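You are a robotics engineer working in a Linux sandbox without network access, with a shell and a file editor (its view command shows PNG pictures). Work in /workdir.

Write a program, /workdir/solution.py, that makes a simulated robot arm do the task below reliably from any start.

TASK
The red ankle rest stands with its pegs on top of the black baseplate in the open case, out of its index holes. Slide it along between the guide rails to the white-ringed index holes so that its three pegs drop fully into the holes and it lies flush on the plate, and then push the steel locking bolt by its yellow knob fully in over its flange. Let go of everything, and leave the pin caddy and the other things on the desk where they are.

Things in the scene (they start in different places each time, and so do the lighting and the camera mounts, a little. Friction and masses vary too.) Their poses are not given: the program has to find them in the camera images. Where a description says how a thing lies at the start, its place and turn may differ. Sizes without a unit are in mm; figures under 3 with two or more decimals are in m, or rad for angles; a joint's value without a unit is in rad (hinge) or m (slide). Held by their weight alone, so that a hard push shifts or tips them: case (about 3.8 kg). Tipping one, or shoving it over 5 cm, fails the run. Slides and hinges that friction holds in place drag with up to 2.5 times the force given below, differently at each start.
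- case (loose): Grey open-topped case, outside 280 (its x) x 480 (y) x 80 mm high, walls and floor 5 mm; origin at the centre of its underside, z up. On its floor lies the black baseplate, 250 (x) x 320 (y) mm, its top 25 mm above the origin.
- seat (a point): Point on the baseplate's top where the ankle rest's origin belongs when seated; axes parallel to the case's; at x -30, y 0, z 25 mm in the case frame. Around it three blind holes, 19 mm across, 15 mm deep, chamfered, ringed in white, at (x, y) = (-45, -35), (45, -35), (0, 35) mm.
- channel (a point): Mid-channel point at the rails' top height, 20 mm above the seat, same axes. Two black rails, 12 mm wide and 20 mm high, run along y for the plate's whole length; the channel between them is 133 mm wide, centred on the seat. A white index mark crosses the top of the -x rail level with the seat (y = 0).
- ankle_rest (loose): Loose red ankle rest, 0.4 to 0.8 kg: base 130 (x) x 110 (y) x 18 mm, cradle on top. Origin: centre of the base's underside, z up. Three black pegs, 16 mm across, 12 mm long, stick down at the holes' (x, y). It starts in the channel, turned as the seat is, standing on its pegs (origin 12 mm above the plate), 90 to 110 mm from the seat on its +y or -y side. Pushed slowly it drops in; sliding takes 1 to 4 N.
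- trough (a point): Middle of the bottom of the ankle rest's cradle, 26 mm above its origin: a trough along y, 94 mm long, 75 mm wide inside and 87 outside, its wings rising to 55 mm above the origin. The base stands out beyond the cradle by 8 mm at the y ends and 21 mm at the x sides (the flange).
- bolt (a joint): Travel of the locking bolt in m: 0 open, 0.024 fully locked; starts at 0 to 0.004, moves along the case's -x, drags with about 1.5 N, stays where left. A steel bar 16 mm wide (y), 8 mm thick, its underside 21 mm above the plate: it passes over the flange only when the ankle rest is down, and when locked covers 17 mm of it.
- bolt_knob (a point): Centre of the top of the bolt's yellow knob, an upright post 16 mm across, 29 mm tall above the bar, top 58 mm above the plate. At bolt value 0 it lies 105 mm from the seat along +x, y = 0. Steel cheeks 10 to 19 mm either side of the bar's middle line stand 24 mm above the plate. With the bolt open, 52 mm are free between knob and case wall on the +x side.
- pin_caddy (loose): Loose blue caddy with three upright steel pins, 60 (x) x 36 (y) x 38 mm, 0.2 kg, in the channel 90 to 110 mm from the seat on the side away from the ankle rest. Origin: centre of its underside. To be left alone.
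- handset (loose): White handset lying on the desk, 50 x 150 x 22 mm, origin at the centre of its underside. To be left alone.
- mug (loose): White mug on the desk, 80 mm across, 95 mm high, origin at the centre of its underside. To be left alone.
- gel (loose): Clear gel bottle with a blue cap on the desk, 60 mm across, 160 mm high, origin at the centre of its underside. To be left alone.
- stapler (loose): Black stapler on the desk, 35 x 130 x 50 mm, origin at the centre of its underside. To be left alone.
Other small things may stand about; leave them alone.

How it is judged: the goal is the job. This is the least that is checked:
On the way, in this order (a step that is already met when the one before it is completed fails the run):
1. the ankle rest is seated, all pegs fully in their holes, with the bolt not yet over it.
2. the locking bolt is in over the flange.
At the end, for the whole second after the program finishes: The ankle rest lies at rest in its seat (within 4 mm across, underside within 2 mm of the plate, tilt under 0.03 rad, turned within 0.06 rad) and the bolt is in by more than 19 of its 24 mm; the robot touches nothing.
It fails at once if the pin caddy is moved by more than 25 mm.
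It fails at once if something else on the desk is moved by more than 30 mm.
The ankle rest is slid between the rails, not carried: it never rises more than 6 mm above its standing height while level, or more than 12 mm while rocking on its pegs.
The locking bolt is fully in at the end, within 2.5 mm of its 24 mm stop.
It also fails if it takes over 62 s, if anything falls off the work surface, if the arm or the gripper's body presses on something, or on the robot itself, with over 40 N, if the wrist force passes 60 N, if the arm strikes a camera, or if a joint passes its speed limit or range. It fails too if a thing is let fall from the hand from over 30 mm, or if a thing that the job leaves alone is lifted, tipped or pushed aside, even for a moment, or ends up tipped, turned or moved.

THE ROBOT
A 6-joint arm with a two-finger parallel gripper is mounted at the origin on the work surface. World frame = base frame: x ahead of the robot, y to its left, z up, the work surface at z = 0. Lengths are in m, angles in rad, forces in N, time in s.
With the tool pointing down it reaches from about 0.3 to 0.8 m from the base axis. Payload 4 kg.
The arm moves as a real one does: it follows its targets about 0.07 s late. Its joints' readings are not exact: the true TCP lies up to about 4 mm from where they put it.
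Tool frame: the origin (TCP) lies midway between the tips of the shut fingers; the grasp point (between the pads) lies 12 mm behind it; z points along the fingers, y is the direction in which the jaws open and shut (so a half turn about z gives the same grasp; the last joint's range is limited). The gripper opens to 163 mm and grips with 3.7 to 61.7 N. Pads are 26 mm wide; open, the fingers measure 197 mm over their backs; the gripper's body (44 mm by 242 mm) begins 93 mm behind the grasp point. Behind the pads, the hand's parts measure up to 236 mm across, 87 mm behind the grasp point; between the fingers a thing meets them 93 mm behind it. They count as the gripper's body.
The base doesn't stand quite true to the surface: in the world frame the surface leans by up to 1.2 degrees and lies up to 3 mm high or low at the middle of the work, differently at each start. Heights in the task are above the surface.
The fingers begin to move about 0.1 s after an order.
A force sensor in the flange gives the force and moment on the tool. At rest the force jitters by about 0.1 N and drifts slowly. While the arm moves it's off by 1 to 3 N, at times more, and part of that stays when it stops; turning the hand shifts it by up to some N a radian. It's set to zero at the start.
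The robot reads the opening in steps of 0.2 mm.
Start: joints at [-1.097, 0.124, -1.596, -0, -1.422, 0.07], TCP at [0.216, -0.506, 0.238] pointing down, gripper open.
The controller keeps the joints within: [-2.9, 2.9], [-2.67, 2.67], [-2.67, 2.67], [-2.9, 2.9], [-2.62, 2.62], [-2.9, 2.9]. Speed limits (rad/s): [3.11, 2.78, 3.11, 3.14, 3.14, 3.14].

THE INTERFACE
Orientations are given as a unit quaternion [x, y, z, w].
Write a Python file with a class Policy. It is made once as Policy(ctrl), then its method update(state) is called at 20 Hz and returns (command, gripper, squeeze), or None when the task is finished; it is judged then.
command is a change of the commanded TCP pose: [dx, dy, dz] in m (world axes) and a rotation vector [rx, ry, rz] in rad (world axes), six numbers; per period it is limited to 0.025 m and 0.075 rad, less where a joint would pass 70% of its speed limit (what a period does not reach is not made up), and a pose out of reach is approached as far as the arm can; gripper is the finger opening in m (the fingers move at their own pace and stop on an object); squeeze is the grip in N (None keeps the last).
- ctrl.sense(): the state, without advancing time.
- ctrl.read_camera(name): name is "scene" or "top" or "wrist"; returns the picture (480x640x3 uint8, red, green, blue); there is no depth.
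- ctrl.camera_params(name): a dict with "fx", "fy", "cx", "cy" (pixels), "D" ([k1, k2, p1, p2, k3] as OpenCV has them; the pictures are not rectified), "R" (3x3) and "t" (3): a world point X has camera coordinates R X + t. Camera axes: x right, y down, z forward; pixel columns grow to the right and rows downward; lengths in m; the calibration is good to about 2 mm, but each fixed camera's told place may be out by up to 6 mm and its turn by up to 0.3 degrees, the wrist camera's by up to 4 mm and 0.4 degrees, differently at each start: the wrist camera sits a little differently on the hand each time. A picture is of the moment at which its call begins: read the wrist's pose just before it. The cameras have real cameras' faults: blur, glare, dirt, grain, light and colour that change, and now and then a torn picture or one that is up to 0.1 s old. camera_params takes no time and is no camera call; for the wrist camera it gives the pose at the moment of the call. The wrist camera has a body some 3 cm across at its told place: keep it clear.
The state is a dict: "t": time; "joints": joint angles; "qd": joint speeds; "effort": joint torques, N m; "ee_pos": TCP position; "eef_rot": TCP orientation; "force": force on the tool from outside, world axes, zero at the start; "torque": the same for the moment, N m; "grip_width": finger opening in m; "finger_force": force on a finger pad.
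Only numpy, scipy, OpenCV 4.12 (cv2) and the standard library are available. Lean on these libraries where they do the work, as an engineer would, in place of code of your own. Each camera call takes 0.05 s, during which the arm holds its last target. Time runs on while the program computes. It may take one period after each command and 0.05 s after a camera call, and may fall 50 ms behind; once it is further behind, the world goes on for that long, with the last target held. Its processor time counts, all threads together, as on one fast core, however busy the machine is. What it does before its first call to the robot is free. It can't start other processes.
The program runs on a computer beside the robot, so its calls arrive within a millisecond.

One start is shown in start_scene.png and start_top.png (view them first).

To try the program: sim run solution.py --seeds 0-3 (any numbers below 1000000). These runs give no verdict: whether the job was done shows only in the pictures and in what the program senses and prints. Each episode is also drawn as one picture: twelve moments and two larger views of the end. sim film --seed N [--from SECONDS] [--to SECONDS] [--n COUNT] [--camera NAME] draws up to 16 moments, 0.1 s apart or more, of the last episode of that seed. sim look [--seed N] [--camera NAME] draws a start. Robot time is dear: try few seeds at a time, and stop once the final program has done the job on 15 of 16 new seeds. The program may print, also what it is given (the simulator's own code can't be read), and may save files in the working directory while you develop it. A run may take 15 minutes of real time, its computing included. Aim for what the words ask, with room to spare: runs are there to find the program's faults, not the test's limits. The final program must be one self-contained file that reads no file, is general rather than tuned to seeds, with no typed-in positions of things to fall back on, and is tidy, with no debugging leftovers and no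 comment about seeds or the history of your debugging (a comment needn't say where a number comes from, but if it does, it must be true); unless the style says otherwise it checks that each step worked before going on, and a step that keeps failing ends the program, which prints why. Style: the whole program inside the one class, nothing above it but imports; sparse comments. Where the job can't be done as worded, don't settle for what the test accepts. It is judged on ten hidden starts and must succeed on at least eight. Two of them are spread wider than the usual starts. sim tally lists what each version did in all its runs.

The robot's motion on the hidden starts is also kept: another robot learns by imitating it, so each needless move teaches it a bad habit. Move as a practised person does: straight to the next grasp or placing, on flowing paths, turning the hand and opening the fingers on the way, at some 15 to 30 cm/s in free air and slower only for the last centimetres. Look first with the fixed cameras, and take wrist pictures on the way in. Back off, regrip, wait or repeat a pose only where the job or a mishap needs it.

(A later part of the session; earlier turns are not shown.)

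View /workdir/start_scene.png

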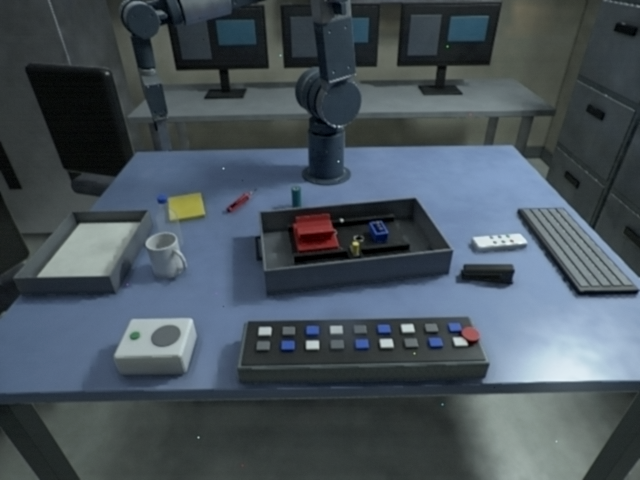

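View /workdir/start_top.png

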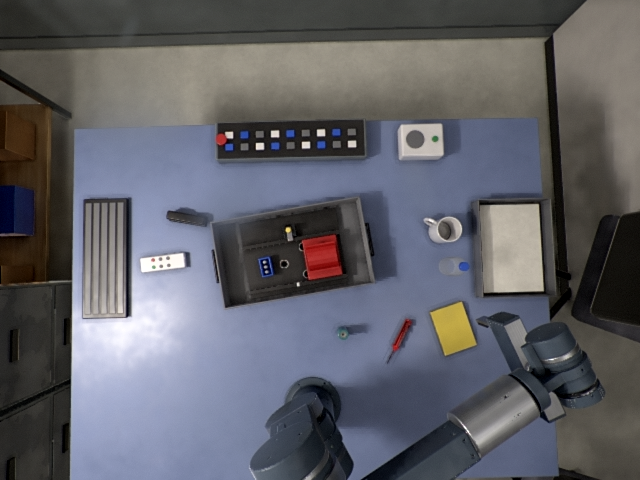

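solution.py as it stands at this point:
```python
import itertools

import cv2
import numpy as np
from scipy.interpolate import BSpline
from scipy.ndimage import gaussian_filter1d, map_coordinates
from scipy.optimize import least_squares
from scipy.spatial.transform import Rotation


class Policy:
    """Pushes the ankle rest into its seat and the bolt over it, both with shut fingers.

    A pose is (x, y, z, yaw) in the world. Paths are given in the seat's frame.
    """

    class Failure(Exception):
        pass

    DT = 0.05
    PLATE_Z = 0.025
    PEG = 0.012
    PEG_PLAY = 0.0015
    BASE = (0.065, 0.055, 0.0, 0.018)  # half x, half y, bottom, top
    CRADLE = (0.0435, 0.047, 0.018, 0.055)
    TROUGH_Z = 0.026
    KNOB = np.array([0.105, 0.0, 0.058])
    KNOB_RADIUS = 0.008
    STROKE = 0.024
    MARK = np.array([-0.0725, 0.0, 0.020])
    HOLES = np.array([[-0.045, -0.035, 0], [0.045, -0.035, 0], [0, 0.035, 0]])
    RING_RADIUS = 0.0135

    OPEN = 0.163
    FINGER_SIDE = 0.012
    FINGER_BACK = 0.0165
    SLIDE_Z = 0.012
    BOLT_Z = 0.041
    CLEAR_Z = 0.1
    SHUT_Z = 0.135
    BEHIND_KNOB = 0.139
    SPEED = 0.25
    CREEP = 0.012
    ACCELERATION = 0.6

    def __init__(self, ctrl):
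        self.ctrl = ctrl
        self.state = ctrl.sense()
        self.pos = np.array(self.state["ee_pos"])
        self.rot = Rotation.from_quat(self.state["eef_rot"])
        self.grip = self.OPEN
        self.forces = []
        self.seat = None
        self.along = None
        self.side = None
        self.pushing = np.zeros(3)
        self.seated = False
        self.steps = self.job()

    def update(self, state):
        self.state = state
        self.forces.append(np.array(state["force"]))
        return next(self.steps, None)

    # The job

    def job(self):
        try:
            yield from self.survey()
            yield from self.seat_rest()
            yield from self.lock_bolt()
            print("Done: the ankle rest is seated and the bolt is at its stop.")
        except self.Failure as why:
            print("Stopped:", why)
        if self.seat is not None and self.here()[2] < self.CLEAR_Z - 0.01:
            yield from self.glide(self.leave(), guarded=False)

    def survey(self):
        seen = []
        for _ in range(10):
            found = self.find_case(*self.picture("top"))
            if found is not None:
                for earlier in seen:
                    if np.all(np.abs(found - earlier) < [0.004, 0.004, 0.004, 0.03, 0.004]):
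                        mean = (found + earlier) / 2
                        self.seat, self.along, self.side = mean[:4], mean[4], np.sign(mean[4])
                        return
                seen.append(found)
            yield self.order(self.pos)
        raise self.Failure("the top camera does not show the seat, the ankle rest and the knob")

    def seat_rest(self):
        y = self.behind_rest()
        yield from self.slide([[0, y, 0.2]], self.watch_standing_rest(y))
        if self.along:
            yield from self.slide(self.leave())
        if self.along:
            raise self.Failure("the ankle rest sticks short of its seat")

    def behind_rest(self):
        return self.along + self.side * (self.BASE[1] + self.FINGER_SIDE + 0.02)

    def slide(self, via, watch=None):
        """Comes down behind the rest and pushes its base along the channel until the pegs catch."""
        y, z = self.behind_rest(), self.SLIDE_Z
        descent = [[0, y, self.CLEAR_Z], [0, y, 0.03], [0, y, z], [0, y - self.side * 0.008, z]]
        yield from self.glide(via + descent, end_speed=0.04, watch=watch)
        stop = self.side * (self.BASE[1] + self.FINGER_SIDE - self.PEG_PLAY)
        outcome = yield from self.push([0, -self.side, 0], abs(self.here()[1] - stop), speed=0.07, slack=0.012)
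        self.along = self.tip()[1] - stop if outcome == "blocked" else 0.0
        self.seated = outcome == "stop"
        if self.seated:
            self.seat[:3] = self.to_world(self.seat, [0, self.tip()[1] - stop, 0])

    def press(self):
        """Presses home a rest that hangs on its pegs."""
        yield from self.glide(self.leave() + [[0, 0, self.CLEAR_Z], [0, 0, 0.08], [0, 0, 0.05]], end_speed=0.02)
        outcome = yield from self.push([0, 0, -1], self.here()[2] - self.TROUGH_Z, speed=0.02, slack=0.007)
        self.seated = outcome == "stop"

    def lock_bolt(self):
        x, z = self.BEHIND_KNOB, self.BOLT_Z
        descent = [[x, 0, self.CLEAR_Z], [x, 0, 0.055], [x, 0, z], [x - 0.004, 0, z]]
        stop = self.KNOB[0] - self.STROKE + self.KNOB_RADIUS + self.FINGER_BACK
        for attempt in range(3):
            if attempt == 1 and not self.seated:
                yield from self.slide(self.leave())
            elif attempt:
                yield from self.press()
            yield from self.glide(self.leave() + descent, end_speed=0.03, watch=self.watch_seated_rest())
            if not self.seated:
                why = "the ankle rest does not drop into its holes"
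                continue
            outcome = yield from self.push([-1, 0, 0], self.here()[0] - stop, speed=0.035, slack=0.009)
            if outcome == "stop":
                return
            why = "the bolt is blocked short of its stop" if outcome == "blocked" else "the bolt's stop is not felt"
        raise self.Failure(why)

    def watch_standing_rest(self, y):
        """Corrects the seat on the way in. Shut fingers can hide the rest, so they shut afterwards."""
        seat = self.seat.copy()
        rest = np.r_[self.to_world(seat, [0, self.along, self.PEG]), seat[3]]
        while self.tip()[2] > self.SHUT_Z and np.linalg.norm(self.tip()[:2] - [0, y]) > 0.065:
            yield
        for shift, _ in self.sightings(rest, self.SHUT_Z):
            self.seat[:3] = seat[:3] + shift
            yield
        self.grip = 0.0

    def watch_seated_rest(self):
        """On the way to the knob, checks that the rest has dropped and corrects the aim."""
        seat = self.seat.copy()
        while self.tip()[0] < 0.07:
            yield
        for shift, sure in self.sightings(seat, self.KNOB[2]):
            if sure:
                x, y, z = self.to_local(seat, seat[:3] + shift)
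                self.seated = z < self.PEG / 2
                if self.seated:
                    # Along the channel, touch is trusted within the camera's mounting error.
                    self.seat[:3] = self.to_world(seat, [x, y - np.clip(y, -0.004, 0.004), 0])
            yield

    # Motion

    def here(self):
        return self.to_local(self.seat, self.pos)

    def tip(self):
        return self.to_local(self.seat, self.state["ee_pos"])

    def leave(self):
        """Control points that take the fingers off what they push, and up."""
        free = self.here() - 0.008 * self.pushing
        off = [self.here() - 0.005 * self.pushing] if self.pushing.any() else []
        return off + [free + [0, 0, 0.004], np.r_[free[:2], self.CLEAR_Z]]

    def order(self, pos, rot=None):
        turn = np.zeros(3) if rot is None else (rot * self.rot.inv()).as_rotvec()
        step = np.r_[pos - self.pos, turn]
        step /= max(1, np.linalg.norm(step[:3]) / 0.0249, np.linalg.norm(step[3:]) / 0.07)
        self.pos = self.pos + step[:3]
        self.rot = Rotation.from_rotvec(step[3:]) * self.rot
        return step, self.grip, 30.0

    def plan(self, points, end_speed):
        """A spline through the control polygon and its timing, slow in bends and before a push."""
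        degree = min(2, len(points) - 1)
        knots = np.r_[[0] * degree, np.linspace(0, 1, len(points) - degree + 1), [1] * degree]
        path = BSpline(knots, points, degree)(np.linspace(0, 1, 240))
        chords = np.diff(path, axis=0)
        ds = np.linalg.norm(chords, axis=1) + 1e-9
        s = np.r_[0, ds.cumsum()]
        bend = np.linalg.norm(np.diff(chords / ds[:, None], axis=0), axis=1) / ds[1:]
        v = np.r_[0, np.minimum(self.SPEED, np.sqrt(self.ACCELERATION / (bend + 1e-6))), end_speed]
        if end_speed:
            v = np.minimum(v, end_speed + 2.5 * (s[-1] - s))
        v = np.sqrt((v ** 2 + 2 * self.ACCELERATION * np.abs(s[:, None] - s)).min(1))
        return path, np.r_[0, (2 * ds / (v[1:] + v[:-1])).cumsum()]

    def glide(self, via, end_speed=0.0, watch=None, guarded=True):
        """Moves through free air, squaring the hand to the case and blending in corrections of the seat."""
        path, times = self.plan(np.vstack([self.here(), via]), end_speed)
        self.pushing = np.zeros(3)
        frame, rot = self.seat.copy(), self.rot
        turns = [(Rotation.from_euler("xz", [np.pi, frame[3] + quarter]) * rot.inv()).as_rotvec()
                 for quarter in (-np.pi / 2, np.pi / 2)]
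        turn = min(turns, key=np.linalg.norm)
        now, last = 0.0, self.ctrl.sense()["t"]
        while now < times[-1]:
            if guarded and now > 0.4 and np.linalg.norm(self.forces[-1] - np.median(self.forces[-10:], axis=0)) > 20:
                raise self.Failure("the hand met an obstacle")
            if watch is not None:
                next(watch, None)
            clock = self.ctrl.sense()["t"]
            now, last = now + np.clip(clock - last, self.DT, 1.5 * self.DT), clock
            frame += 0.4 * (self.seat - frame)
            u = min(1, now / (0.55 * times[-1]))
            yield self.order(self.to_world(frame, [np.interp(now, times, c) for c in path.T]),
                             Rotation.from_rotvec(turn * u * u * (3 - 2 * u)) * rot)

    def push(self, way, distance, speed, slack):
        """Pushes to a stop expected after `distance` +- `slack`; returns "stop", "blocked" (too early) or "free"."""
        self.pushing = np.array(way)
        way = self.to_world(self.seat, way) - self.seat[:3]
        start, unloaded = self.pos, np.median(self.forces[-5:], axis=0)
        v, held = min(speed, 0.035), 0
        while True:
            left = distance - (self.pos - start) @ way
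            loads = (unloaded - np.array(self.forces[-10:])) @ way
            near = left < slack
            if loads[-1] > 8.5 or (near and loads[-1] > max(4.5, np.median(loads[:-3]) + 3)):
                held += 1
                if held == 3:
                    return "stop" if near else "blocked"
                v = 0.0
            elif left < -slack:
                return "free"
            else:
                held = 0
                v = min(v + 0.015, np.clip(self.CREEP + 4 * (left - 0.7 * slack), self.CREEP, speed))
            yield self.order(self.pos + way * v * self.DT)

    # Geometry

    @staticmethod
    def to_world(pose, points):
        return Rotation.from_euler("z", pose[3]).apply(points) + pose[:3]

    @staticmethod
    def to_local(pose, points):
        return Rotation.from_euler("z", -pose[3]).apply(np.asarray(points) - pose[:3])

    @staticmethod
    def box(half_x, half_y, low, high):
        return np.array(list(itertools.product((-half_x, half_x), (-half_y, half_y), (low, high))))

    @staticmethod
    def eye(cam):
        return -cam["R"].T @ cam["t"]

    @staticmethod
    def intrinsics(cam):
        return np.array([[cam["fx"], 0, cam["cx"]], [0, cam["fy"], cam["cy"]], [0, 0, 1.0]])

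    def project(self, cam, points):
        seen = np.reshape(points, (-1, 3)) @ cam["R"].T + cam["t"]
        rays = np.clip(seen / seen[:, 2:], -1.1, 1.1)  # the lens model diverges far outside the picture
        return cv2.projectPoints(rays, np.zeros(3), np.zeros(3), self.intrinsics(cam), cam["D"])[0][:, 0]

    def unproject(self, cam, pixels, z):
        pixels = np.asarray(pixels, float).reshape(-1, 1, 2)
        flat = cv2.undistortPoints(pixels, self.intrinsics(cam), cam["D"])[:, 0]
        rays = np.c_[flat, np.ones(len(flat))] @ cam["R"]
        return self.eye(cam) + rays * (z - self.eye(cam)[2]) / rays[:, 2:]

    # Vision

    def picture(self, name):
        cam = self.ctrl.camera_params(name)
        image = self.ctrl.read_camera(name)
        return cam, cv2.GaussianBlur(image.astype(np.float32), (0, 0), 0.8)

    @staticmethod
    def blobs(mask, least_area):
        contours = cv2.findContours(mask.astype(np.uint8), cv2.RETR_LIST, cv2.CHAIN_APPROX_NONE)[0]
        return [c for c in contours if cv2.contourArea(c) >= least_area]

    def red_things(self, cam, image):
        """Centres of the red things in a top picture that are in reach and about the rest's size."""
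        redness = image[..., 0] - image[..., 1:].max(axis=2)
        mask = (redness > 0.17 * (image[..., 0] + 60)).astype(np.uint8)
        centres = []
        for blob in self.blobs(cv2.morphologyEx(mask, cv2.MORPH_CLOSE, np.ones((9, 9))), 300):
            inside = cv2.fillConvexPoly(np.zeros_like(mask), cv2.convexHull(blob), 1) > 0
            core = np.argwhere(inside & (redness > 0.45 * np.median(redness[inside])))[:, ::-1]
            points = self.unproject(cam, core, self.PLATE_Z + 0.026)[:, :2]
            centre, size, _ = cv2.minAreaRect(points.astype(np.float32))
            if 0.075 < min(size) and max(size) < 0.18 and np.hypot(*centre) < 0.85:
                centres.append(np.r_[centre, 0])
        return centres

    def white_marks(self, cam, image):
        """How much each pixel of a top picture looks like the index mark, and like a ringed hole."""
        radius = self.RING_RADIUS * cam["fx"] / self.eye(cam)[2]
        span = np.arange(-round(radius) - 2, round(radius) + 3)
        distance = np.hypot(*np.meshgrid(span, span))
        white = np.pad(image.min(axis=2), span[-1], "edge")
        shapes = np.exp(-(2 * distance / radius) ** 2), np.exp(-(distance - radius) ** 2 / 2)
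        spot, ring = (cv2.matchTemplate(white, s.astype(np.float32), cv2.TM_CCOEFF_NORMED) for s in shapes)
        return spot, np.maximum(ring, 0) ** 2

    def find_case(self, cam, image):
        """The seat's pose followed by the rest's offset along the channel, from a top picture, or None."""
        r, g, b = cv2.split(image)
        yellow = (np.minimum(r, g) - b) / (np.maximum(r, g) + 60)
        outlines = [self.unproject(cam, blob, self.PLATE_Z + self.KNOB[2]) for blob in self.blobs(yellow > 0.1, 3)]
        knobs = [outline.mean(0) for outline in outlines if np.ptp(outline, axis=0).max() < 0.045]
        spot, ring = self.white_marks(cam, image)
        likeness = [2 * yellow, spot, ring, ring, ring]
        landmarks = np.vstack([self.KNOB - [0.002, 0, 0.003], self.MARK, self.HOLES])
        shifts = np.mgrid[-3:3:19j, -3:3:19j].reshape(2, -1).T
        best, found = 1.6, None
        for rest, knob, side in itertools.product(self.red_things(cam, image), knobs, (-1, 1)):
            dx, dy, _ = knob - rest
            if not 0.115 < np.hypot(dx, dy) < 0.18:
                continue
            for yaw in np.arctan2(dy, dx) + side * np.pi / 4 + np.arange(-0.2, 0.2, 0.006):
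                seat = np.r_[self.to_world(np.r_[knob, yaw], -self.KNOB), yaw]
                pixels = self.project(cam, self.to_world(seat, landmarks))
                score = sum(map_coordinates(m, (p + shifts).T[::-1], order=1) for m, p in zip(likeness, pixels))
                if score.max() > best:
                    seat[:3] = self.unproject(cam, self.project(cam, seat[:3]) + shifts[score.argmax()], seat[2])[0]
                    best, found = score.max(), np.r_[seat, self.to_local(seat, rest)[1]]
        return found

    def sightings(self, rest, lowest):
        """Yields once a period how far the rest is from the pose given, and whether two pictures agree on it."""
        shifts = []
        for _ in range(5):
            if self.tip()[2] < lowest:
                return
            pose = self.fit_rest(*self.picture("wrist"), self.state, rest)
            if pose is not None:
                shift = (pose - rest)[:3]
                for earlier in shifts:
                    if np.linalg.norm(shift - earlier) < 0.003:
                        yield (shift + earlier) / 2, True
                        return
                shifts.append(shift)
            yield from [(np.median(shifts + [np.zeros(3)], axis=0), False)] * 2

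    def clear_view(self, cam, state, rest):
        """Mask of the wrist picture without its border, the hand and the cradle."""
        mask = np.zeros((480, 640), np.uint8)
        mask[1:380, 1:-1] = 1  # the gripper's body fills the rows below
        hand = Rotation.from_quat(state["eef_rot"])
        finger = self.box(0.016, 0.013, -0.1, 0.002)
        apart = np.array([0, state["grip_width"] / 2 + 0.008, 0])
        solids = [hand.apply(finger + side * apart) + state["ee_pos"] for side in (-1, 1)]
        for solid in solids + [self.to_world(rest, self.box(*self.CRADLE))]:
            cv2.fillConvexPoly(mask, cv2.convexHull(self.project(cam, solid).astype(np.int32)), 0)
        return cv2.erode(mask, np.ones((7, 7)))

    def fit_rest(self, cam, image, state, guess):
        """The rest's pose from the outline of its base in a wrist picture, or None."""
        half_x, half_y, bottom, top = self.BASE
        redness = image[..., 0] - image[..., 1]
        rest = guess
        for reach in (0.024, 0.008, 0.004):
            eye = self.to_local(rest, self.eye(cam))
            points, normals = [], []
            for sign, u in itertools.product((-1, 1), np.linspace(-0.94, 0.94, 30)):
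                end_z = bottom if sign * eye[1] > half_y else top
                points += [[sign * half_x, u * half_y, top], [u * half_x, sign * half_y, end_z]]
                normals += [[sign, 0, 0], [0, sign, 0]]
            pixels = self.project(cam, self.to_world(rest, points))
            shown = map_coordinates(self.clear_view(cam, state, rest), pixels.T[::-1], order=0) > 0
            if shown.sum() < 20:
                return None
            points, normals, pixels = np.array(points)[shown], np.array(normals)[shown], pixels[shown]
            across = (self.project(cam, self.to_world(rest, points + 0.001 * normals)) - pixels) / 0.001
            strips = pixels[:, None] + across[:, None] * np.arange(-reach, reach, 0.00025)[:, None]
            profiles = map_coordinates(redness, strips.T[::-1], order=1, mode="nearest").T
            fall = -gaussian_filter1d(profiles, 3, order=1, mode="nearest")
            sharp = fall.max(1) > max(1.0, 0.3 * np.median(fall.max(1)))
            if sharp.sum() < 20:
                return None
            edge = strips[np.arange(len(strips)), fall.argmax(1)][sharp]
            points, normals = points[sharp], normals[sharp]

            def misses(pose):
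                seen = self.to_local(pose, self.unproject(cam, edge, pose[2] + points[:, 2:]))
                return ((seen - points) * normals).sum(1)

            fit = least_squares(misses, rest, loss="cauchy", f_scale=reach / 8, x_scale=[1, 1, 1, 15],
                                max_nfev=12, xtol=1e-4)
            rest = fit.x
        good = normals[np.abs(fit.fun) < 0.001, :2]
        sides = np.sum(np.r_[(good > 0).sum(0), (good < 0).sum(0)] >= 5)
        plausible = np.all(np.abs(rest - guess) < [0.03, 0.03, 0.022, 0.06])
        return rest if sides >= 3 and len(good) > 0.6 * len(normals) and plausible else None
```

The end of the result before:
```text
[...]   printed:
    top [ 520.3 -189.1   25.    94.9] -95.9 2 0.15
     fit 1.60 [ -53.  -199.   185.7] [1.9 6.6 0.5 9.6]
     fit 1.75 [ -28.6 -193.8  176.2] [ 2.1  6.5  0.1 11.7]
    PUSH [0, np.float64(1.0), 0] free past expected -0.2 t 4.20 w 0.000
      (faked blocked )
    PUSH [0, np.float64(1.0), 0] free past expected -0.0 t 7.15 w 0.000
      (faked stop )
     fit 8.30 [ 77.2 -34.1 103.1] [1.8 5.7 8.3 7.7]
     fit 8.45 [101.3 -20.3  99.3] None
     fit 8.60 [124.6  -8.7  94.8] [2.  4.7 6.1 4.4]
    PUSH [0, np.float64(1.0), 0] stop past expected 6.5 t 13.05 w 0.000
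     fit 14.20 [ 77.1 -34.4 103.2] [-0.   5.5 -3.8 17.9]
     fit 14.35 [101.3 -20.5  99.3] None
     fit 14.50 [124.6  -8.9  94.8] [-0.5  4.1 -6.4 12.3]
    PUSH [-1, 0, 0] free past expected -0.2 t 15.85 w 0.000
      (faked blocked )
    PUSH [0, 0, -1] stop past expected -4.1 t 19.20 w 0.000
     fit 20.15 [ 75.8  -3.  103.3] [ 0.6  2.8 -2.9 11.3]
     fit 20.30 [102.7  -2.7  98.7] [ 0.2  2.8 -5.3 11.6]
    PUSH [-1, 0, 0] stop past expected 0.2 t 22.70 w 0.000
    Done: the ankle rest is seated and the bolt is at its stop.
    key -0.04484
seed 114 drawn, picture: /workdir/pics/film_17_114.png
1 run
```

```bash
cd /workdir; python3 - <<'E'
s=open('solution.py').read()
def R(a,b):
    global s
    assert s.count(a)==1,a
    s=s.replace(a,b)
R('''            yield from self.glide(self.leave() + descent, end_speed=0.03, watch=self.watch_seated_rest())
            if not self.seated:
''','''            felt_again = attempt > 0 and self.seated
            yield from self.glide(self.leave() + descent, end_speed=0.03, watch=self.watch_seated_rest())
            if not (self.seated or felt_again):
''')
R("z < self.PEG / 2","z < 0.6 * self.PEG")
open('solution.py','w').write(s)
E
(cat solution.py; echo "TAG='c'"; cat tail.py) > dev.py; sim run dev.py --seeds 116,118,125,134; python3 end.py c 1
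```

View /workdir/f.png

```text
seed 116: ran (13.2 s)
  peaks (forces smoothed over 0.04 s; joint_speed as a share of its limit): {'wrist_N': 11.02, 'joint_speed': 0.24}
  printed:
    top [538.  112.3  25.  224.9] 101.5 2 0.15
     fit 3.60 [-32.4 140.9 174. ] [  3.7 -12.9   3.5  -2.7]
     fit 3.75 [-20.  168.  165.8] [  4.  -12.7   2.5  -3.7]
    PUSH [0, np.float64(-1.0), 0] stop past expected -6.3 t 7.10 w 0.000
     fit 8.25 [ 77.8  34.7 104.7] [ 1.1 -6.2  1.6 -4.5]
     fit 8.40 [101.5  21.1 100.6] [ 1.2 -6.4  1.2 -3. ]
    PUSH [-1, 0, 0] stop past expected 2.9 t 11.00 w 0.000
    Done: the ankle rest is seated and the bolt is at its stop.
    key -0.01870
seed 118: ran (13.7 s)
  peaks (forces smoothed over 0.04 s; joint_speed as a share of its limit): {'wrist_N': 11.31, 'joint_speed': 0.3}
  printed:
    top [ 475.6  148.    25.  -143.1] 109.4 2 0.15
     fit 3.80 [-11.8 143.3 173.3] [ 2.6 -4.7 -0.7  0.1]
     fit 3.95 [ -8.1 170.3 166.6] [ 2.7 -4.6 -1.3 -0.5]
    PUSH [0, np.float64(-1.0), 0] stop past expected -2.7 t 7.75 w 0.000
     fit 8.90 [ 77.5  33.6 103.1] [ 0.1 -2.4 -0.8 -1.7]
     fit 9.05 [101.7  19.6  99.5] [-0.1 -2.4  0.3 -2.7]
    PUSH [-1, 0, 0] stop past expected 0.9 t 11.50 w 0.000
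    Done: the ankle rest is seated and the bolt is at its stop.
    key 0.00254
seed 125: ran (13.2 s)
  peaks (forces smoothed over 0.04 s; joint_speed as a share of its limit): {'wrist_N': 12.81, 'joint_speed': 0.29}
  printed:
    top [ 532.1   57.3   25.  -165.2] 92.7 2 0.15
     fit 3.45 [-18.6 120.3 175.7] [ 3.  -1.7  0.5  5.2]
     fit 3.60 [-12.6 146.8 169. ] [ 3.1 -1.6 -0.1  6. ]
    PUSH [0, np.float64(-1.0), 0] stop past expected -1.2 t 7.30 w 0.000
     fit 8.45 [ 77.6  34.2 103.9] [ 16.  -10.5  -0.    3.8]
     fit 8.60 [101.6  20.4 100. ] [ 1.1 -2.6  0.5  3.8]
     fit 8.75 [125.1   8.7  95.6] [ 1.  -2.7  0.4  3.1]
    PUSH [-1, 0, 0] stop past expected -0.4 t 11.00 w 0.000
    Done: the ankle rest is seated and the bolt is at its stop.
    key -0.01479
seed 134: ran (12.0 s)
  peaks (forces smoothed over 0.04 s; joint_speed as a share of its limit): {'wrist_N': 9.73, 'joint_speed': 0.23}
  printed:
    top [456.  -61.8  25.  132.5] -93.4 2 0.15
     fit 1.70 [ -45.5 -213.3  184.4] [ 4.4  2.6 -4.   1.9]
     fit 1.85 [ -25.6 -198.6  178. ] [ 4.4  2.4 -3.5  2.9]
    PUSH [0, np.float64(1.0), 0] stop past expected 2.2 t 5.80 w 0.000
     fit 6.95 [ 77.5 -34.1 102.6] [ 0.7 -1.   4.4  2.6]
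     fit 7.10 [101.3 -20.5  98.9] None
     fit 7.25 [124.2  -8.7  94.5] [ 0.9 -0.8  2.   2. ]
    PUSH [-1, 0, 0] stop past expected 3.0 t 9.80 w 0.000
    Done: the ankle rest is seated and the bolt is at its stop.
    key -0.04639
seed 116 drawn, picture: /workdir/pics/film_21_116.png
seed 118 drawn, picture: /workdir/pics/film_21_118.png
seed 125 drawn, picture: /workdir/pics/film_21_125.png
seed 134 drawn, picture: /workdir/pics/film_21_134.png
4 run
d/c_-0.04639.pkl [-0.4 -0.9  2.1]
    [ 1.8  0.2 -0.1  0.3  0.6  0.9  0.6  0.5  0.5  1.9  9.   8.6  9.8  9.   8.8 -0.2 -0.1 -0.7  0.3  0.8]
    [ 3.3  3.5  3.7  4.1  3.5  2.8  2.9  2.7  4.2  6.2  8.9 10.8  9.3  8.5  8.1  1.8 -0.   0.3  0.7  0.9]
d/c_-0.01870.pkl None
    [ 0.9  1.5  0.9  0.8  0.3 -0.1 -0.9 -1.2 -0.7 -0.4  5.5 11.1 10.7 10.5 10.5 -1.1 -1.1 -0.1 -0.9 -2. ]
    [2.9 2.6 2.3 2.3 2.  2.6 2.3 2.3 2.6 3.7 5.9 8.5 9.  8.9 7.8 0.4 0.4 0.3 0.9 0.7]
d/c_-0.01479.pkl [-0.2 -2.  -1.3]
    [ 1.2  1.2 -0.4 -0.  -0.6 -0.3 -0.1  0.   0.   1.7 10.7 12.6 12.6 12.4 12.5  1.  -0.4 -0.8  0.  -0.5]
    [ 3.   2.8  2.4  2.9  2.9  3.1  3.1  2.9  3.3  3.5  7.2  9.3 10.  10.   9.2  1.  -1.3  0.2 -0.5  0.1]
d/c_0.00254.pkl [-0.1 -1.7 -0. ]
    [ 0.9  0.9 -0.1  0.   0.1 -0.6 -0.1  0.3  0.7  0.5  8.  11.6 11.  10.6 10.5  0.8 -0.3 -0.3 -0.6  0.1]
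    [ 1.9  1.4  1.   1.6  1.7  1.5  1.6  1.8  1.3  1.5  5.5  7.7  8.2  8.3  7.7 -0.  -1.  -0.5  0.  -0.8]
```

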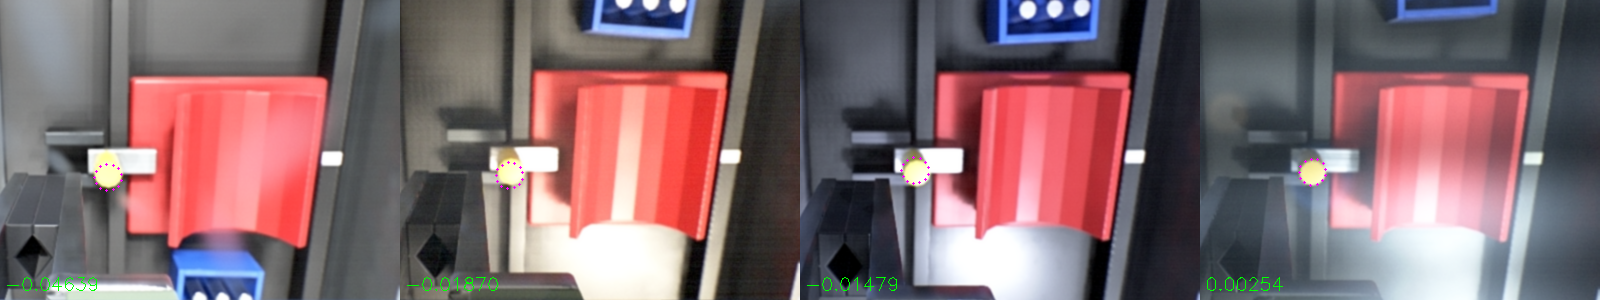

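```bash
cd /workdir; sed -i 's/np.clip(y, -0.004, 0.004)/np.clip(y, -0.006, 0.006)/' solution.py; sim run solution.py --seeds 7000-7015 > fin.txt; grep -v -e drawn -e printed fin.txt | sed 's/peaks.*limit)://' | paste - - -; python3 - <<'E'
import cv2,re,numpy as np
F=re.findall(r'picture: (\S+)',open('fin.txt').read());I=[cv2.imread(f) for f in F];print(F[0])
g=lambda T:np.vstack([np.hstack(T[i:i+4]) for i in range(0,16,4)])
cv2.imwrite('f.png',g([cv2.resize(i[700:1040,200:600],None,fx=1.2,fy=1.2) for i in I]))
cv2.imwrite('t.png',g([cv2.resize(np.vstack([i[70:190,:300],i[520:640,900:]]),None,fx=1.6,fy=1.6) for i in I]))
E
```

View /workdir/f.png

View /workdir/t.png

```bash
cd /workdir; sim tally; sed -n 38,165p solution.py
```

```text
seed 7000: ran (11.35 s)	   {'wrist_N': 10.91, 'joint_speed': 0.29}	    Done: the ankle rest is seated and the bolt is at its stop.
seed 7001: ran (12.6 s)	   {'wrist_N': 9.62, 'joint_speed': 0.28}	    Done: the ankle rest is seated and the bolt is at its stop.
seed 7002: ran (12.95 s)	   {'wrist_N': 10.72, 'joint_speed': 0.26}	    Done: the ankle rest is seated and the bolt is at its stop.
seed 7003: ran (12.3 s)	   {'wrist_N': 10.46, 'joint_speed': 0.31}	    Done: the ankle rest is seated and the bolt is at its stop.
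seed 7004: ran (13.3 s)	   {'wrist_N': 9.2, 'joint_speed': 0.31}	    Done: the ankle rest is seated and the bolt is at its stop.
seed 7005: ran (11.55 s)	   {'wrist_N': 9.1, 'joint_speed': 0.25}	    Done: the ankle rest is seated and the bolt is at its stop.
seed 7006: ran (12.15 s)	   {'wrist_N': 9.78, 'joint_speed': 0.23}	    Done: the ankle rest is seated and the bolt is at its stop.
seed 7007: ran (13.15 s)	   {'wrist_N': 10.43, 'joint_speed': 0.26}	    Done: the ankle rest is seated and the bolt is at its stop.
seed 7008: ran (12.2 s)	   {'wrist_N': 10.79, 'joint_speed': 0.29}	    Done: the ankle rest is seated and the bolt is at its stop.
seed 7009: ran (11.25 s)	   {'wrist_N': 9.39, 'joint_speed': 0.27}	    Done: the ankle rest is seated and the bolt is at its stop.
seed 7010: ran (12.1 s)	   {'wrist_N': 11.73, 'joint_speed': 0.25}	    Done: the ankle rest is seated and the bolt is at its stop.
seed 7011: ran (12.65 s)	   {'wrist_N': 9.34, 'joint_speed': 0.27}	    Done: the ankle rest is seated and the bolt is at its stop.
seed 7012: ran (11.55 s)	   {'wrist_N': 10.47, 'joint_speed': 0.32}	    Done: the ankle rest is seated and the bolt is at its stop.
seed 7013: ran (11.3 s)	   {'wrist_N': 11.21, 'joint_speed': 0.31}	    Done: the ankle rest is seated and the bolt is at its stop.
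seed 7014: ran (2.3 s)	   {'wrist_N': 0.02, 'joint_speed': 0.0}	    Stopped: the top camera does not show the seat, the ankle rest and the knob
seed 7015: ran (13.85 s)	   {'wrist_N': 11.69, 'joint_speed': 0.3}	    Done: the ankle rest is seated and the bolt is at its stop.
16 run		
/workdir/pics/film_37_7000.png
```

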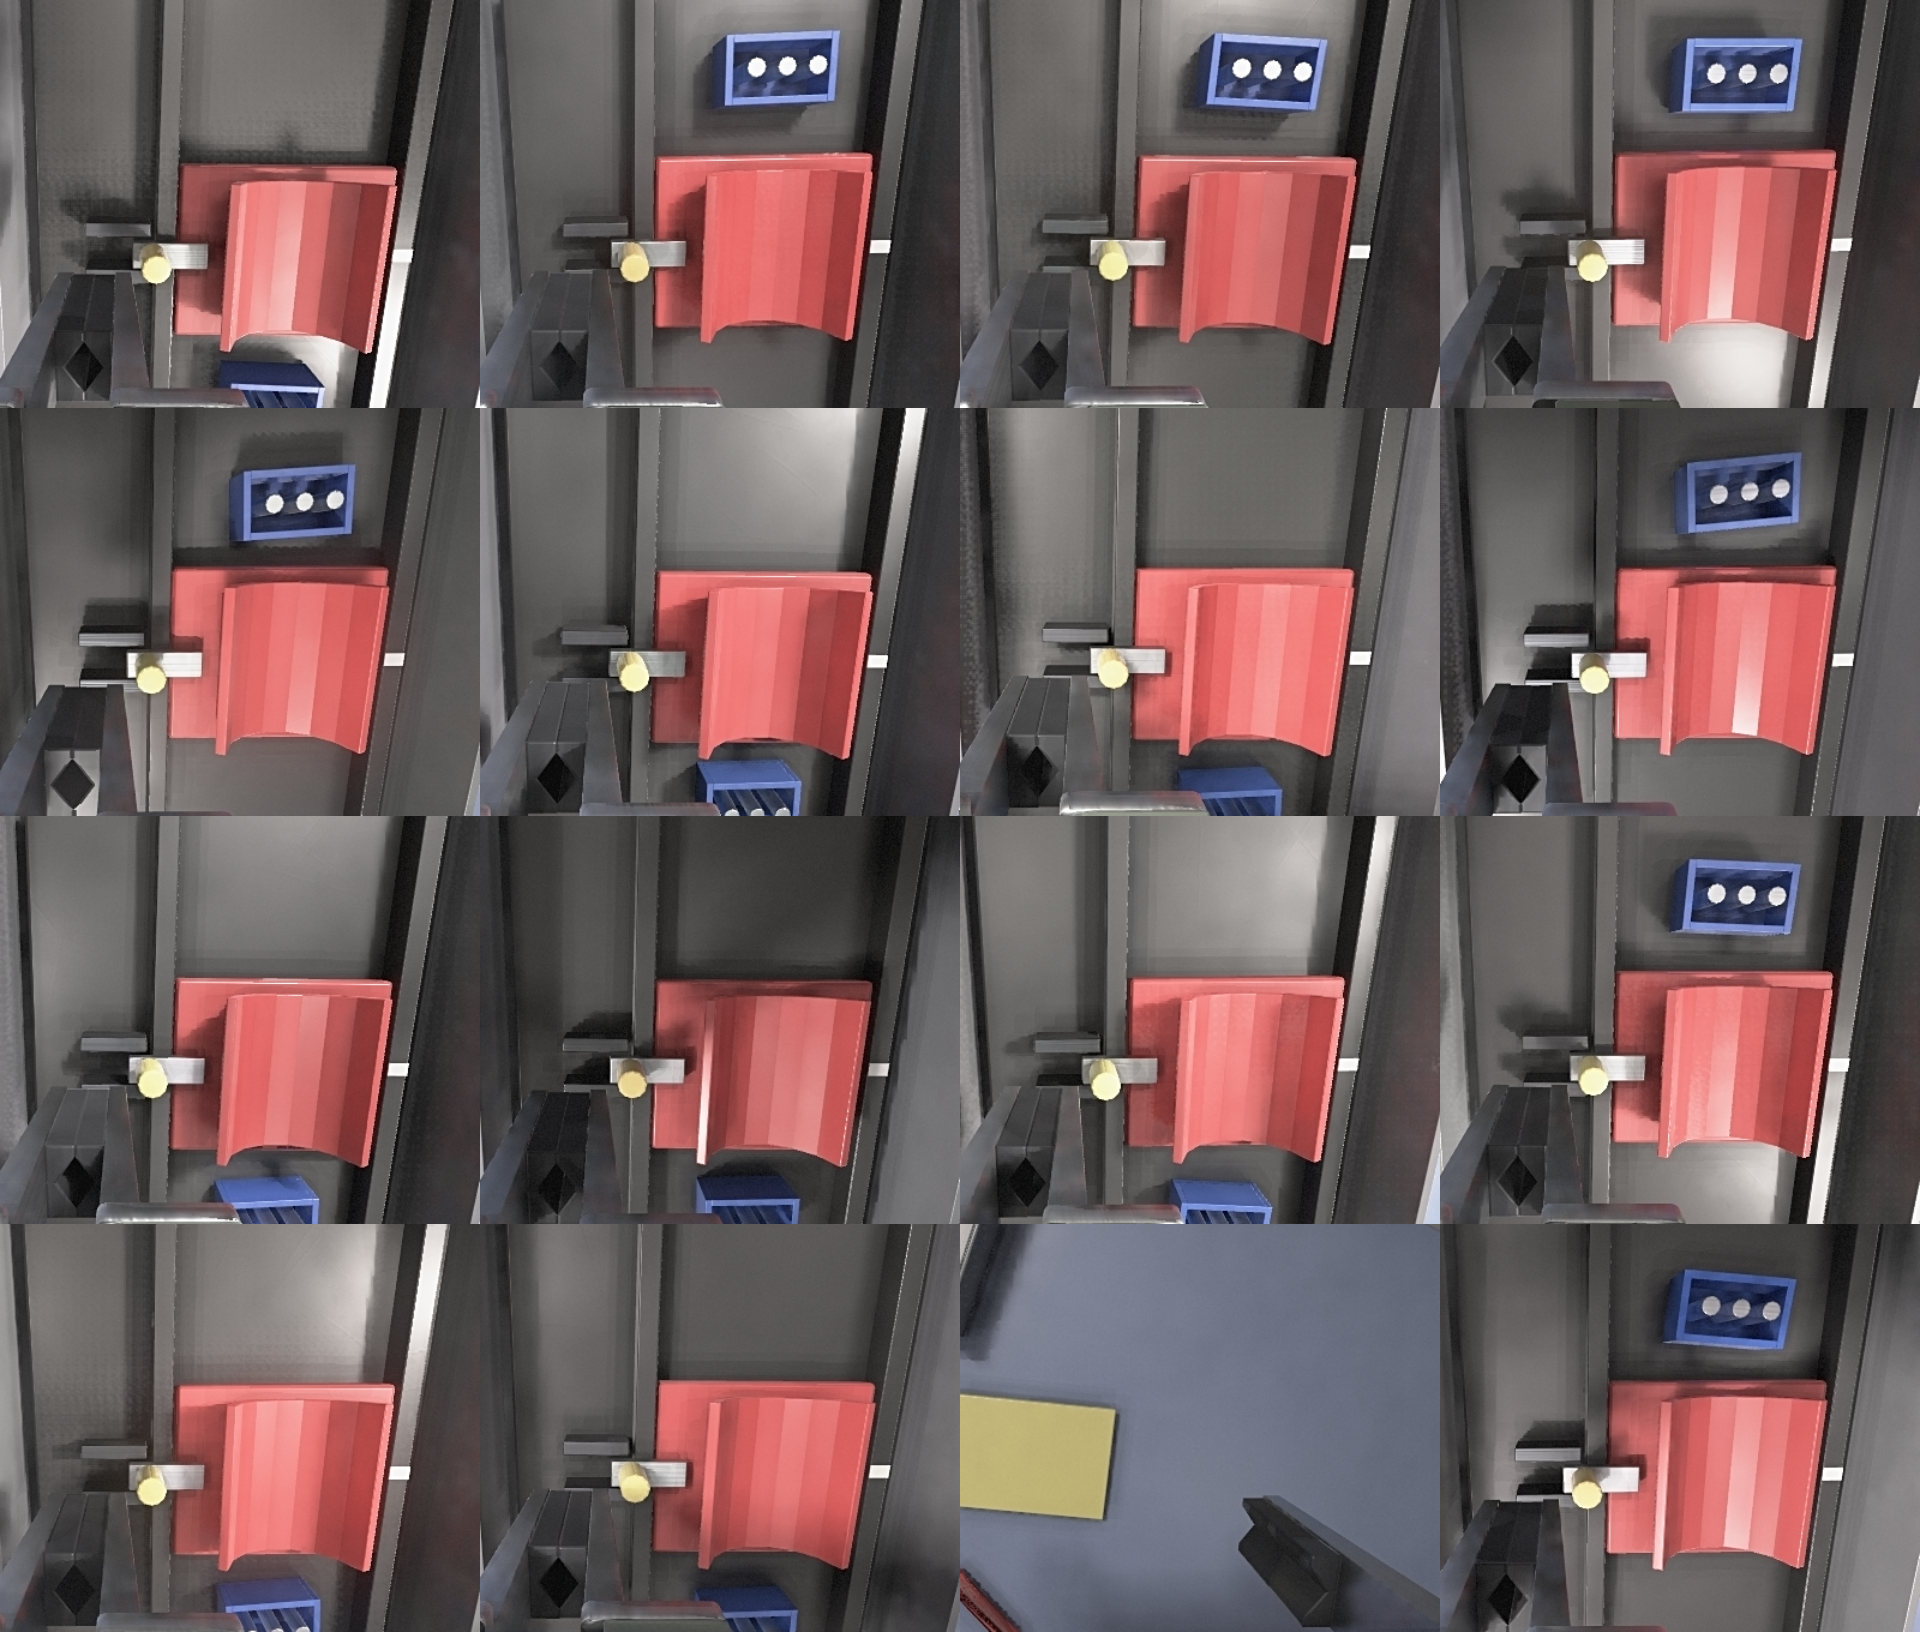

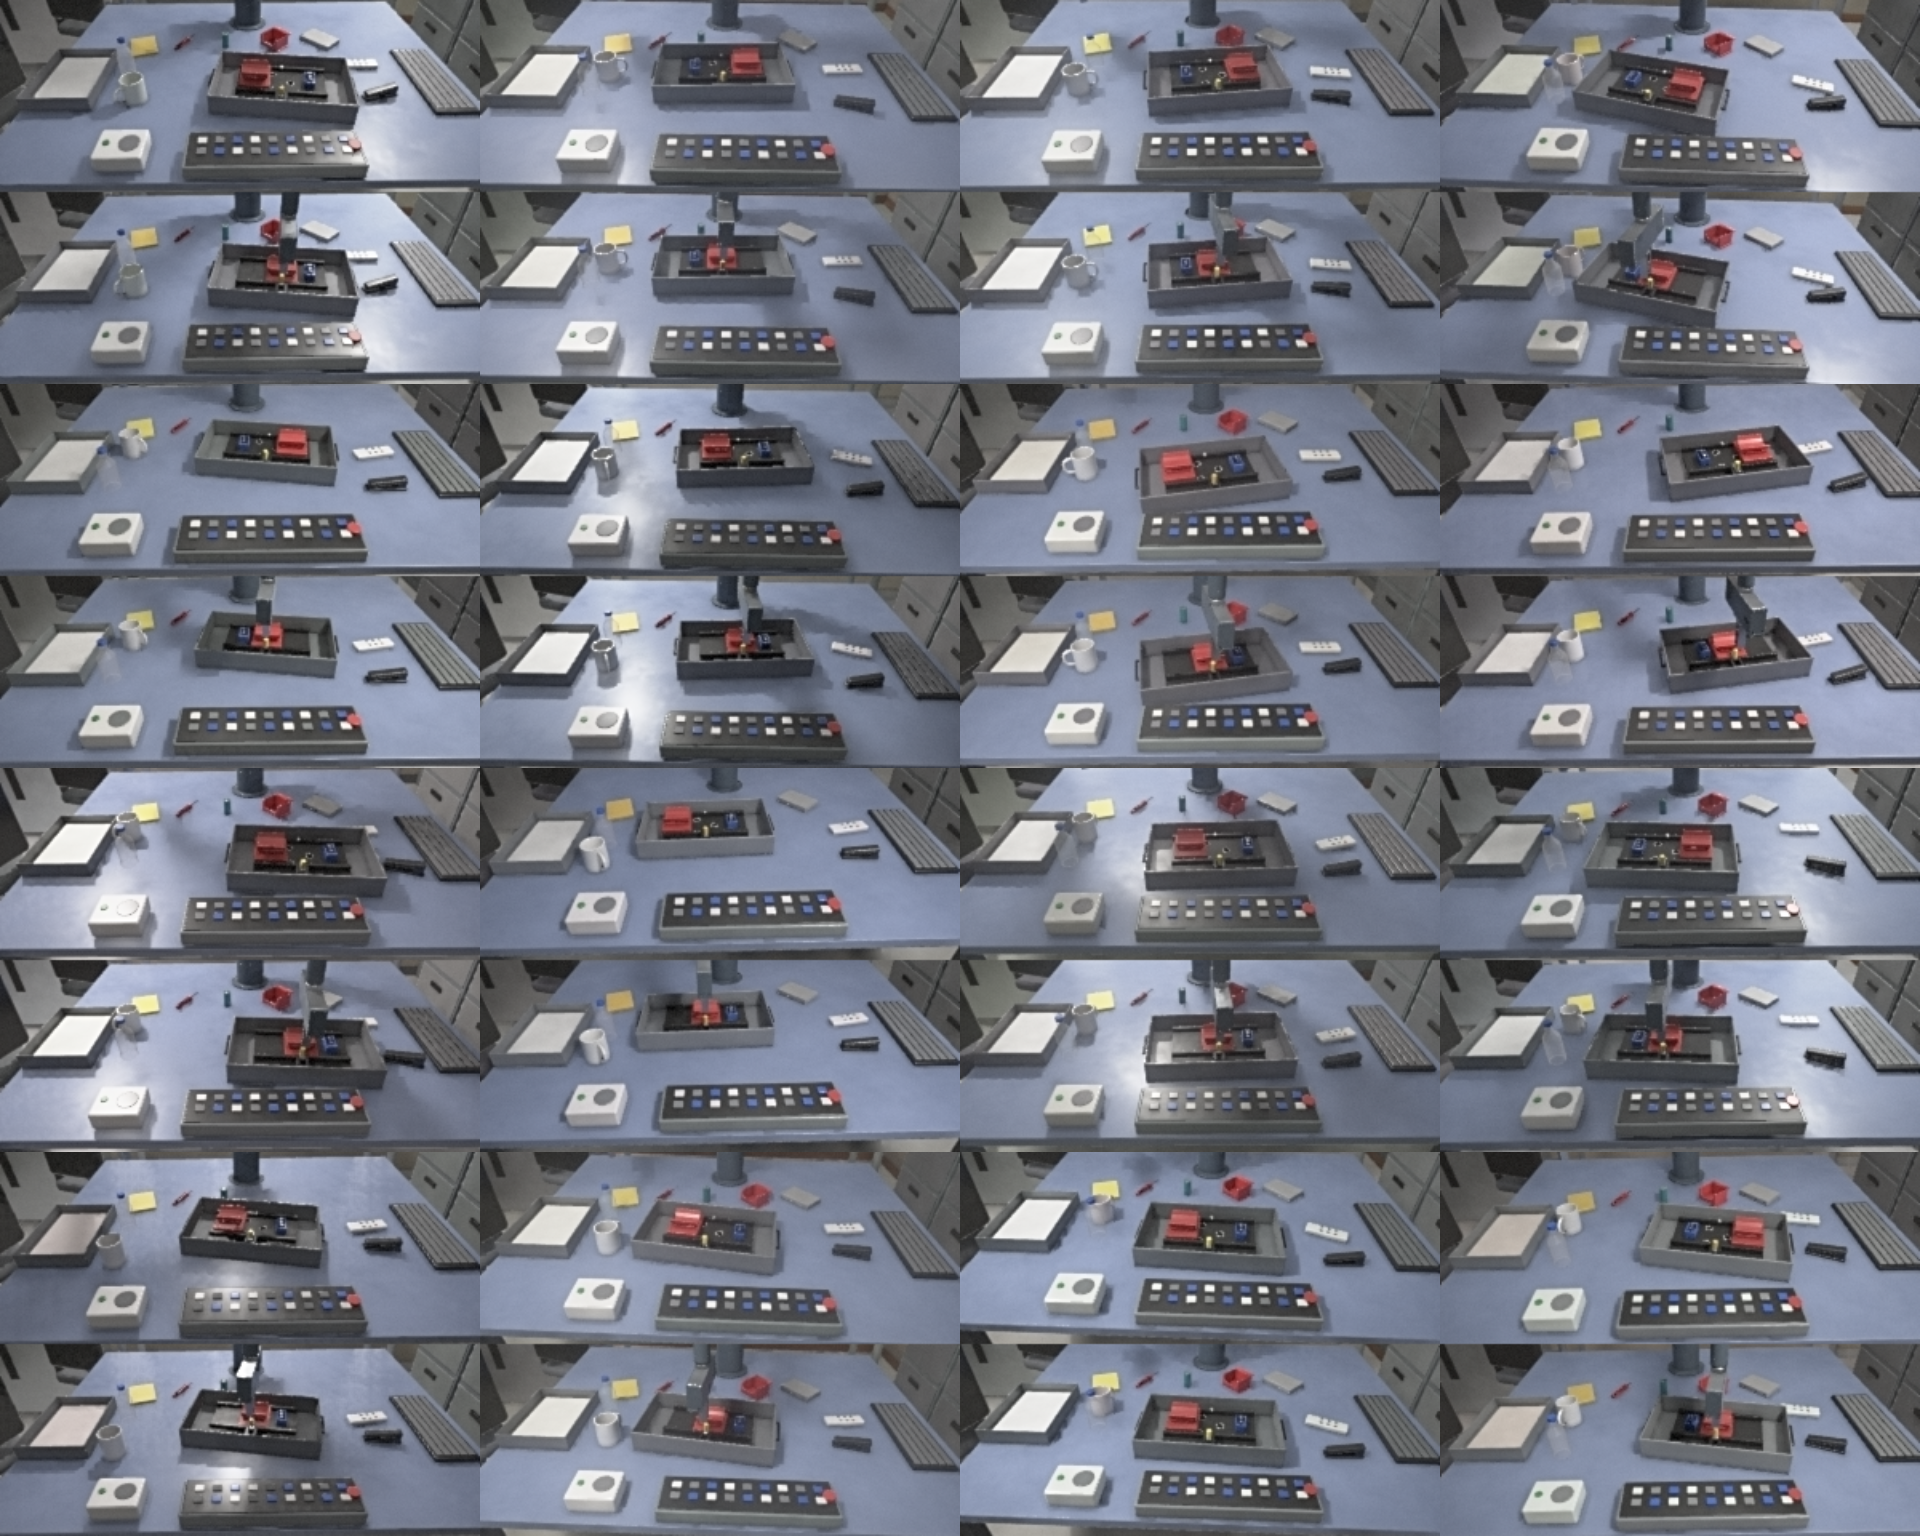

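```text
version 1, probe.py: 8 runs, on seeds 0-7; peak wrist force 0 N, highest fall 0 mm, largest shift of a thing to be left alone 0 mm
version 2, dev.py: 4 runs, on seeds 0-1,5-6; peak wrist force 12 N, highest fall 4 mm, largest shift of a thing to be left alone 3 mm
version 3, dev.py: 4 runs, on seeds 3-6; peak wrist force 11 N, highest fall 5 mm, largest shift of a thing to be left alone 0 mm
version 4, devi.py: 1 runs, on seeds 114; peak wrist force 14 N, highest fall 3 mm, largest shift of a thing to be left alone 0 mm
version 5, dev.py: 4 runs, on seeds 116,118,125,134; peak wrist force 13 N, highest fall 5 mm, largest shift of a thing to be left alone 0 mm
version 6, solution.py as it stands: 16 runs, on seeds 7000-7015; peak wrist force 12 N, highest fall 5 mm, largest shift of a thing to be left alone 1 mm
    BOLT_Z = 0.041
    CLEAR_Z = 0.1
    SHUT_Z = 0.135
    BEHIND_KNOB = 0.139
    SPEED = 0.25
    CREEP = 0.012
    ACCELERATION = 0.6

    def __init__(self, ctrl):
        self.ctrl = ctrl
        self.state = ctrl.sense()
        self.pos = np.array(self.state["ee_pos"])
        self.rot = Rotation.from_quat(self.state["eef_rot"])
        self.grip = self.OPEN
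        self.forces = []
        self.seat = None
        self.along = None
        self.side = None
        self.pushing = np.zeros(3)
        self.seated = False
        self.steps = self.job()

    def update(self, state):
        self.state = state
        self.forces.append(np.array(state["force"]))
        return next(self.steps, None)

    # The job

    def job(self):
        try:
            yield from self.survey()
            yield from self.seat_rest()
            yield from self.lock_bolt()
            print("Done: the ankle rest is seated and the bolt is at its stop.")
        except self.Failure as why:
            print("Stopped:", why)
        if self.seat is not None and self.here()[2] < self.CLEAR_Z - 0.01:
            yield from self.glide(self.leave(), guarded=False)

    def survey(self):
        seen = []
        for _ in range(10):
            found = self.find_case(*self.picture("top"))
            if found is not None:
                for earlier in seen:
                    if np.all(np.abs(found - earlier) < [0.004, 0.004, 0.004, 0.03, 0.004]):
                        mean = (found + earlier) / 2
                        self.seat, self.along, self.side = mean[:4], mean[4], np.sign(mean[4])
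                        return
                seen.append(found)
            yield self.order(self.pos)
        raise self.Failure("the top camera does not show the seat, the ankle rest and the knob")

    def seat_rest(self):
        y = self.behind_rest()
        yield from self.slide([[0, y, 0.2]], self.watch_standing_rest(y))
        if self.along:
            yield from self.slide(self.leave())
        if self.along:
            raise self.Failure("the ankle rest sticks short of its seat")

    def behind_rest(self):
        return self.along + self.side * (self.BASE[1] + self.FINGER_SIDE + 0.02)

    def slide(self, via, watch=None):
        """Comes down behind the rest and pushes its base along the channel until the pegs catch."""
        y, z = self.behind_rest(), self.SLIDE_Z
        descent = [[0, y, self.CLEAR_Z], [0, y, 0.03], [0, y, z], [0, y - self.side * 0.008, z]]
        yield from self.glide(via + descent, end_speed=0.04, watch=watch)
        stop = self.side * (self.BASE[1] + self.FINGER_SIDE - self.PEG_PLAY)
        outcome = yield from self.push([0, -self.side, 0], abs(self.here()[1] - stop), speed=0.07, slack=0.012)
        self.along = self.tip()[1] - stop if outcome == "blocked" else 0.0
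        self.seated = outcome == "stop"
        if self.seated:
            self.seat[:3] = self.to_world(self.seat, [0, self.tip()[1] - stop, 0])

    def press(self):
        """Presses home a rest that hangs on its pegs."""
        yield from self.glide(self.leave() + [[0, 0, self.CLEAR_Z], [0, 0, 0.08], [0, 0, 0.05]], end_speed=0.02)
        outcome = yield from self.push([0, 0, -1], self.here()[2] - self.TROUGH_Z, speed=0.02, slack=0.007)
        self.seated = outcome == "stop"

    def lock_bolt(self):
        x, z = self.BEHIND_KNOB, self.BOLT_Z
        descent = [[x, 0, self.CLEAR_Z], [x, 0, 0.055], [x, 0, z], [x - 0.004, 0, z]]
        stop = self.KNOB[0] - self.STROKE + self.KNOB_RADIUS + self.FINGER_BACK
        for attempt in range(3):
            if attempt == 1 and not self.seated:
                yield from self.slide(self.leave())
            elif attempt:
                yield from self.press()
            felt_again = attempt > 0 and self.seated
            yield from self.glide(self.leave() + descent, end_speed=0.03, watch=self.watch_seated_rest())
            if not (self.seated or felt_again):
                why = "the ankle rest does not drop into its holes"
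                continue
            outcome = yield from self.push([-1, 0, 0], self.here()[0] - stop, speed=0.035, slack=0.009)
            if outcome == "stop":
                return
            why = "the bolt is blocked short of its stop" if outcome == "blocked" else "the bolt's stop is not felt"
        raise self.Failure(why)

    def watch_standing_rest(self, y):
        """Corrects the seat on the way in. Shut fingers can hide the rest, so they shut afterwards."""
        seat = self.seat.copy()
        rest = np.r_[self.to_world(seat, [0, self.along, self.PEG]), seat[3]]
        while self.tip()[2] > self.SHUT_Z and np.linalg.norm(self.tip()[:2] - [0, y]) > 0.065:
            yield
        for shift, _ in self.sightings(rest, self.SHUT_Z):
            self.seat[:3] = seat[:3] + shift
            yield
        self.grip = 0.0

    def watch_seated_rest(self):
        """On the way to the knob, checks that the rest has dropped and corrects the aim."""
        seat = self.seat.copy()
        while self.tip()[0] < 0.07:
            yield
        for shift, sure in self.sightings(seat, self.KNOB[2]):
            if sure:
                x, y, z = self.to_local(seat, seat[:3] + shift)
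                self.seated = z < 0.6 * self.PEG
                if self.seated:
                    # Along the channel, touch is trusted within the camera's mounting error.
                    self.seat[:3] = self.to_world(seat, [x, y - np.clip(y, -0.006, 0.006), 0])
            yield
```

```bash
cd /workdir; f=$(sim look --seed 7014 --camera top | grep -oP '/\S+png'); python3 - $f <<'E'
import sys,pickle,cv2,numpy as np
from solution import Policy
P=Policy.__new__(Policy);cam=pickle.load(open('d/p_-0.05493.pkl','rb'))['top'][0]
im=cv2.imread(sys.argv[1]);f=cv2.GaussianBlur(im[...,::-1].astype(np.float32),(0,0),.8)
print(P.find_case(cam,f),P.red_things(cam,f))
r,g,b=cv2.split(f);y=(np.minimum(r,g)-b)/(np.maximum(r,g)+60)
print([(cv2.boundingRect(c)) for c in P.blobs(y[160:330,170:420]>.1,3)],y[190:260,230:360].max())
c=im[160:330,170:420];m=np.dstack([y*0,y>.1,r-np.maximum(g,b)>.17*(r+60)])[160:330,170:420]*255
cv2.imwrite('t.png',cv2.resize(np.hstack([c,m.astype(np.uint8)]),None,fx=3,fy=3))
E
```

View /workdir/t.png

```text
None [array([0.23099594, 0.09128381, 0.        ])]
[] 0.04013517
```

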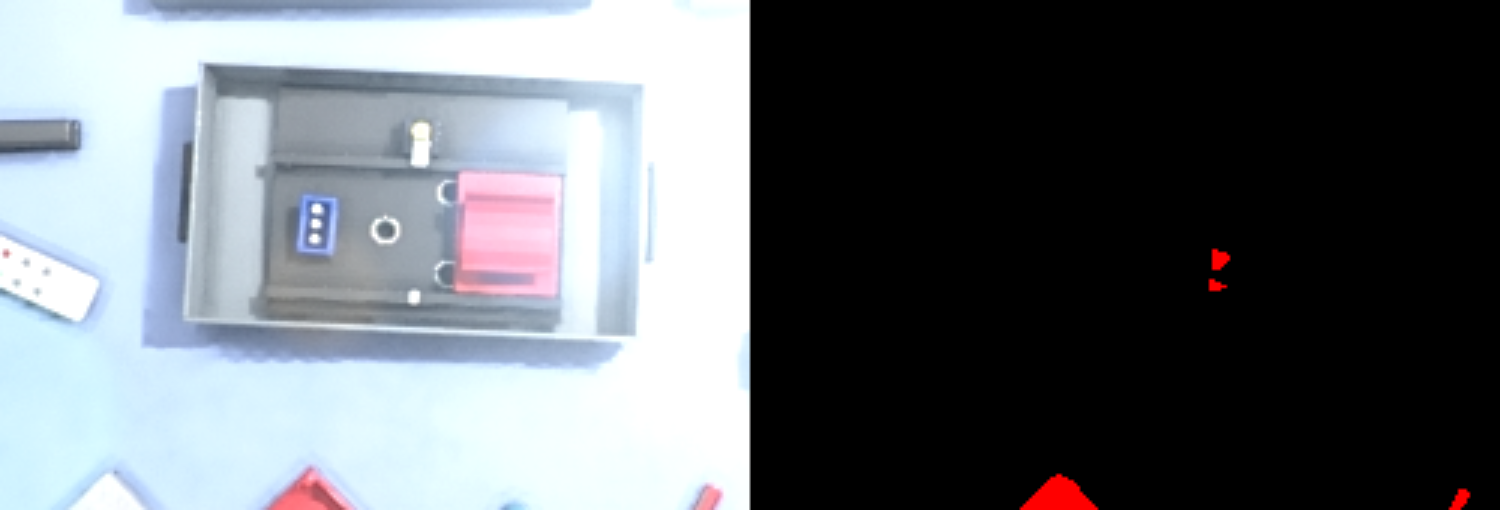

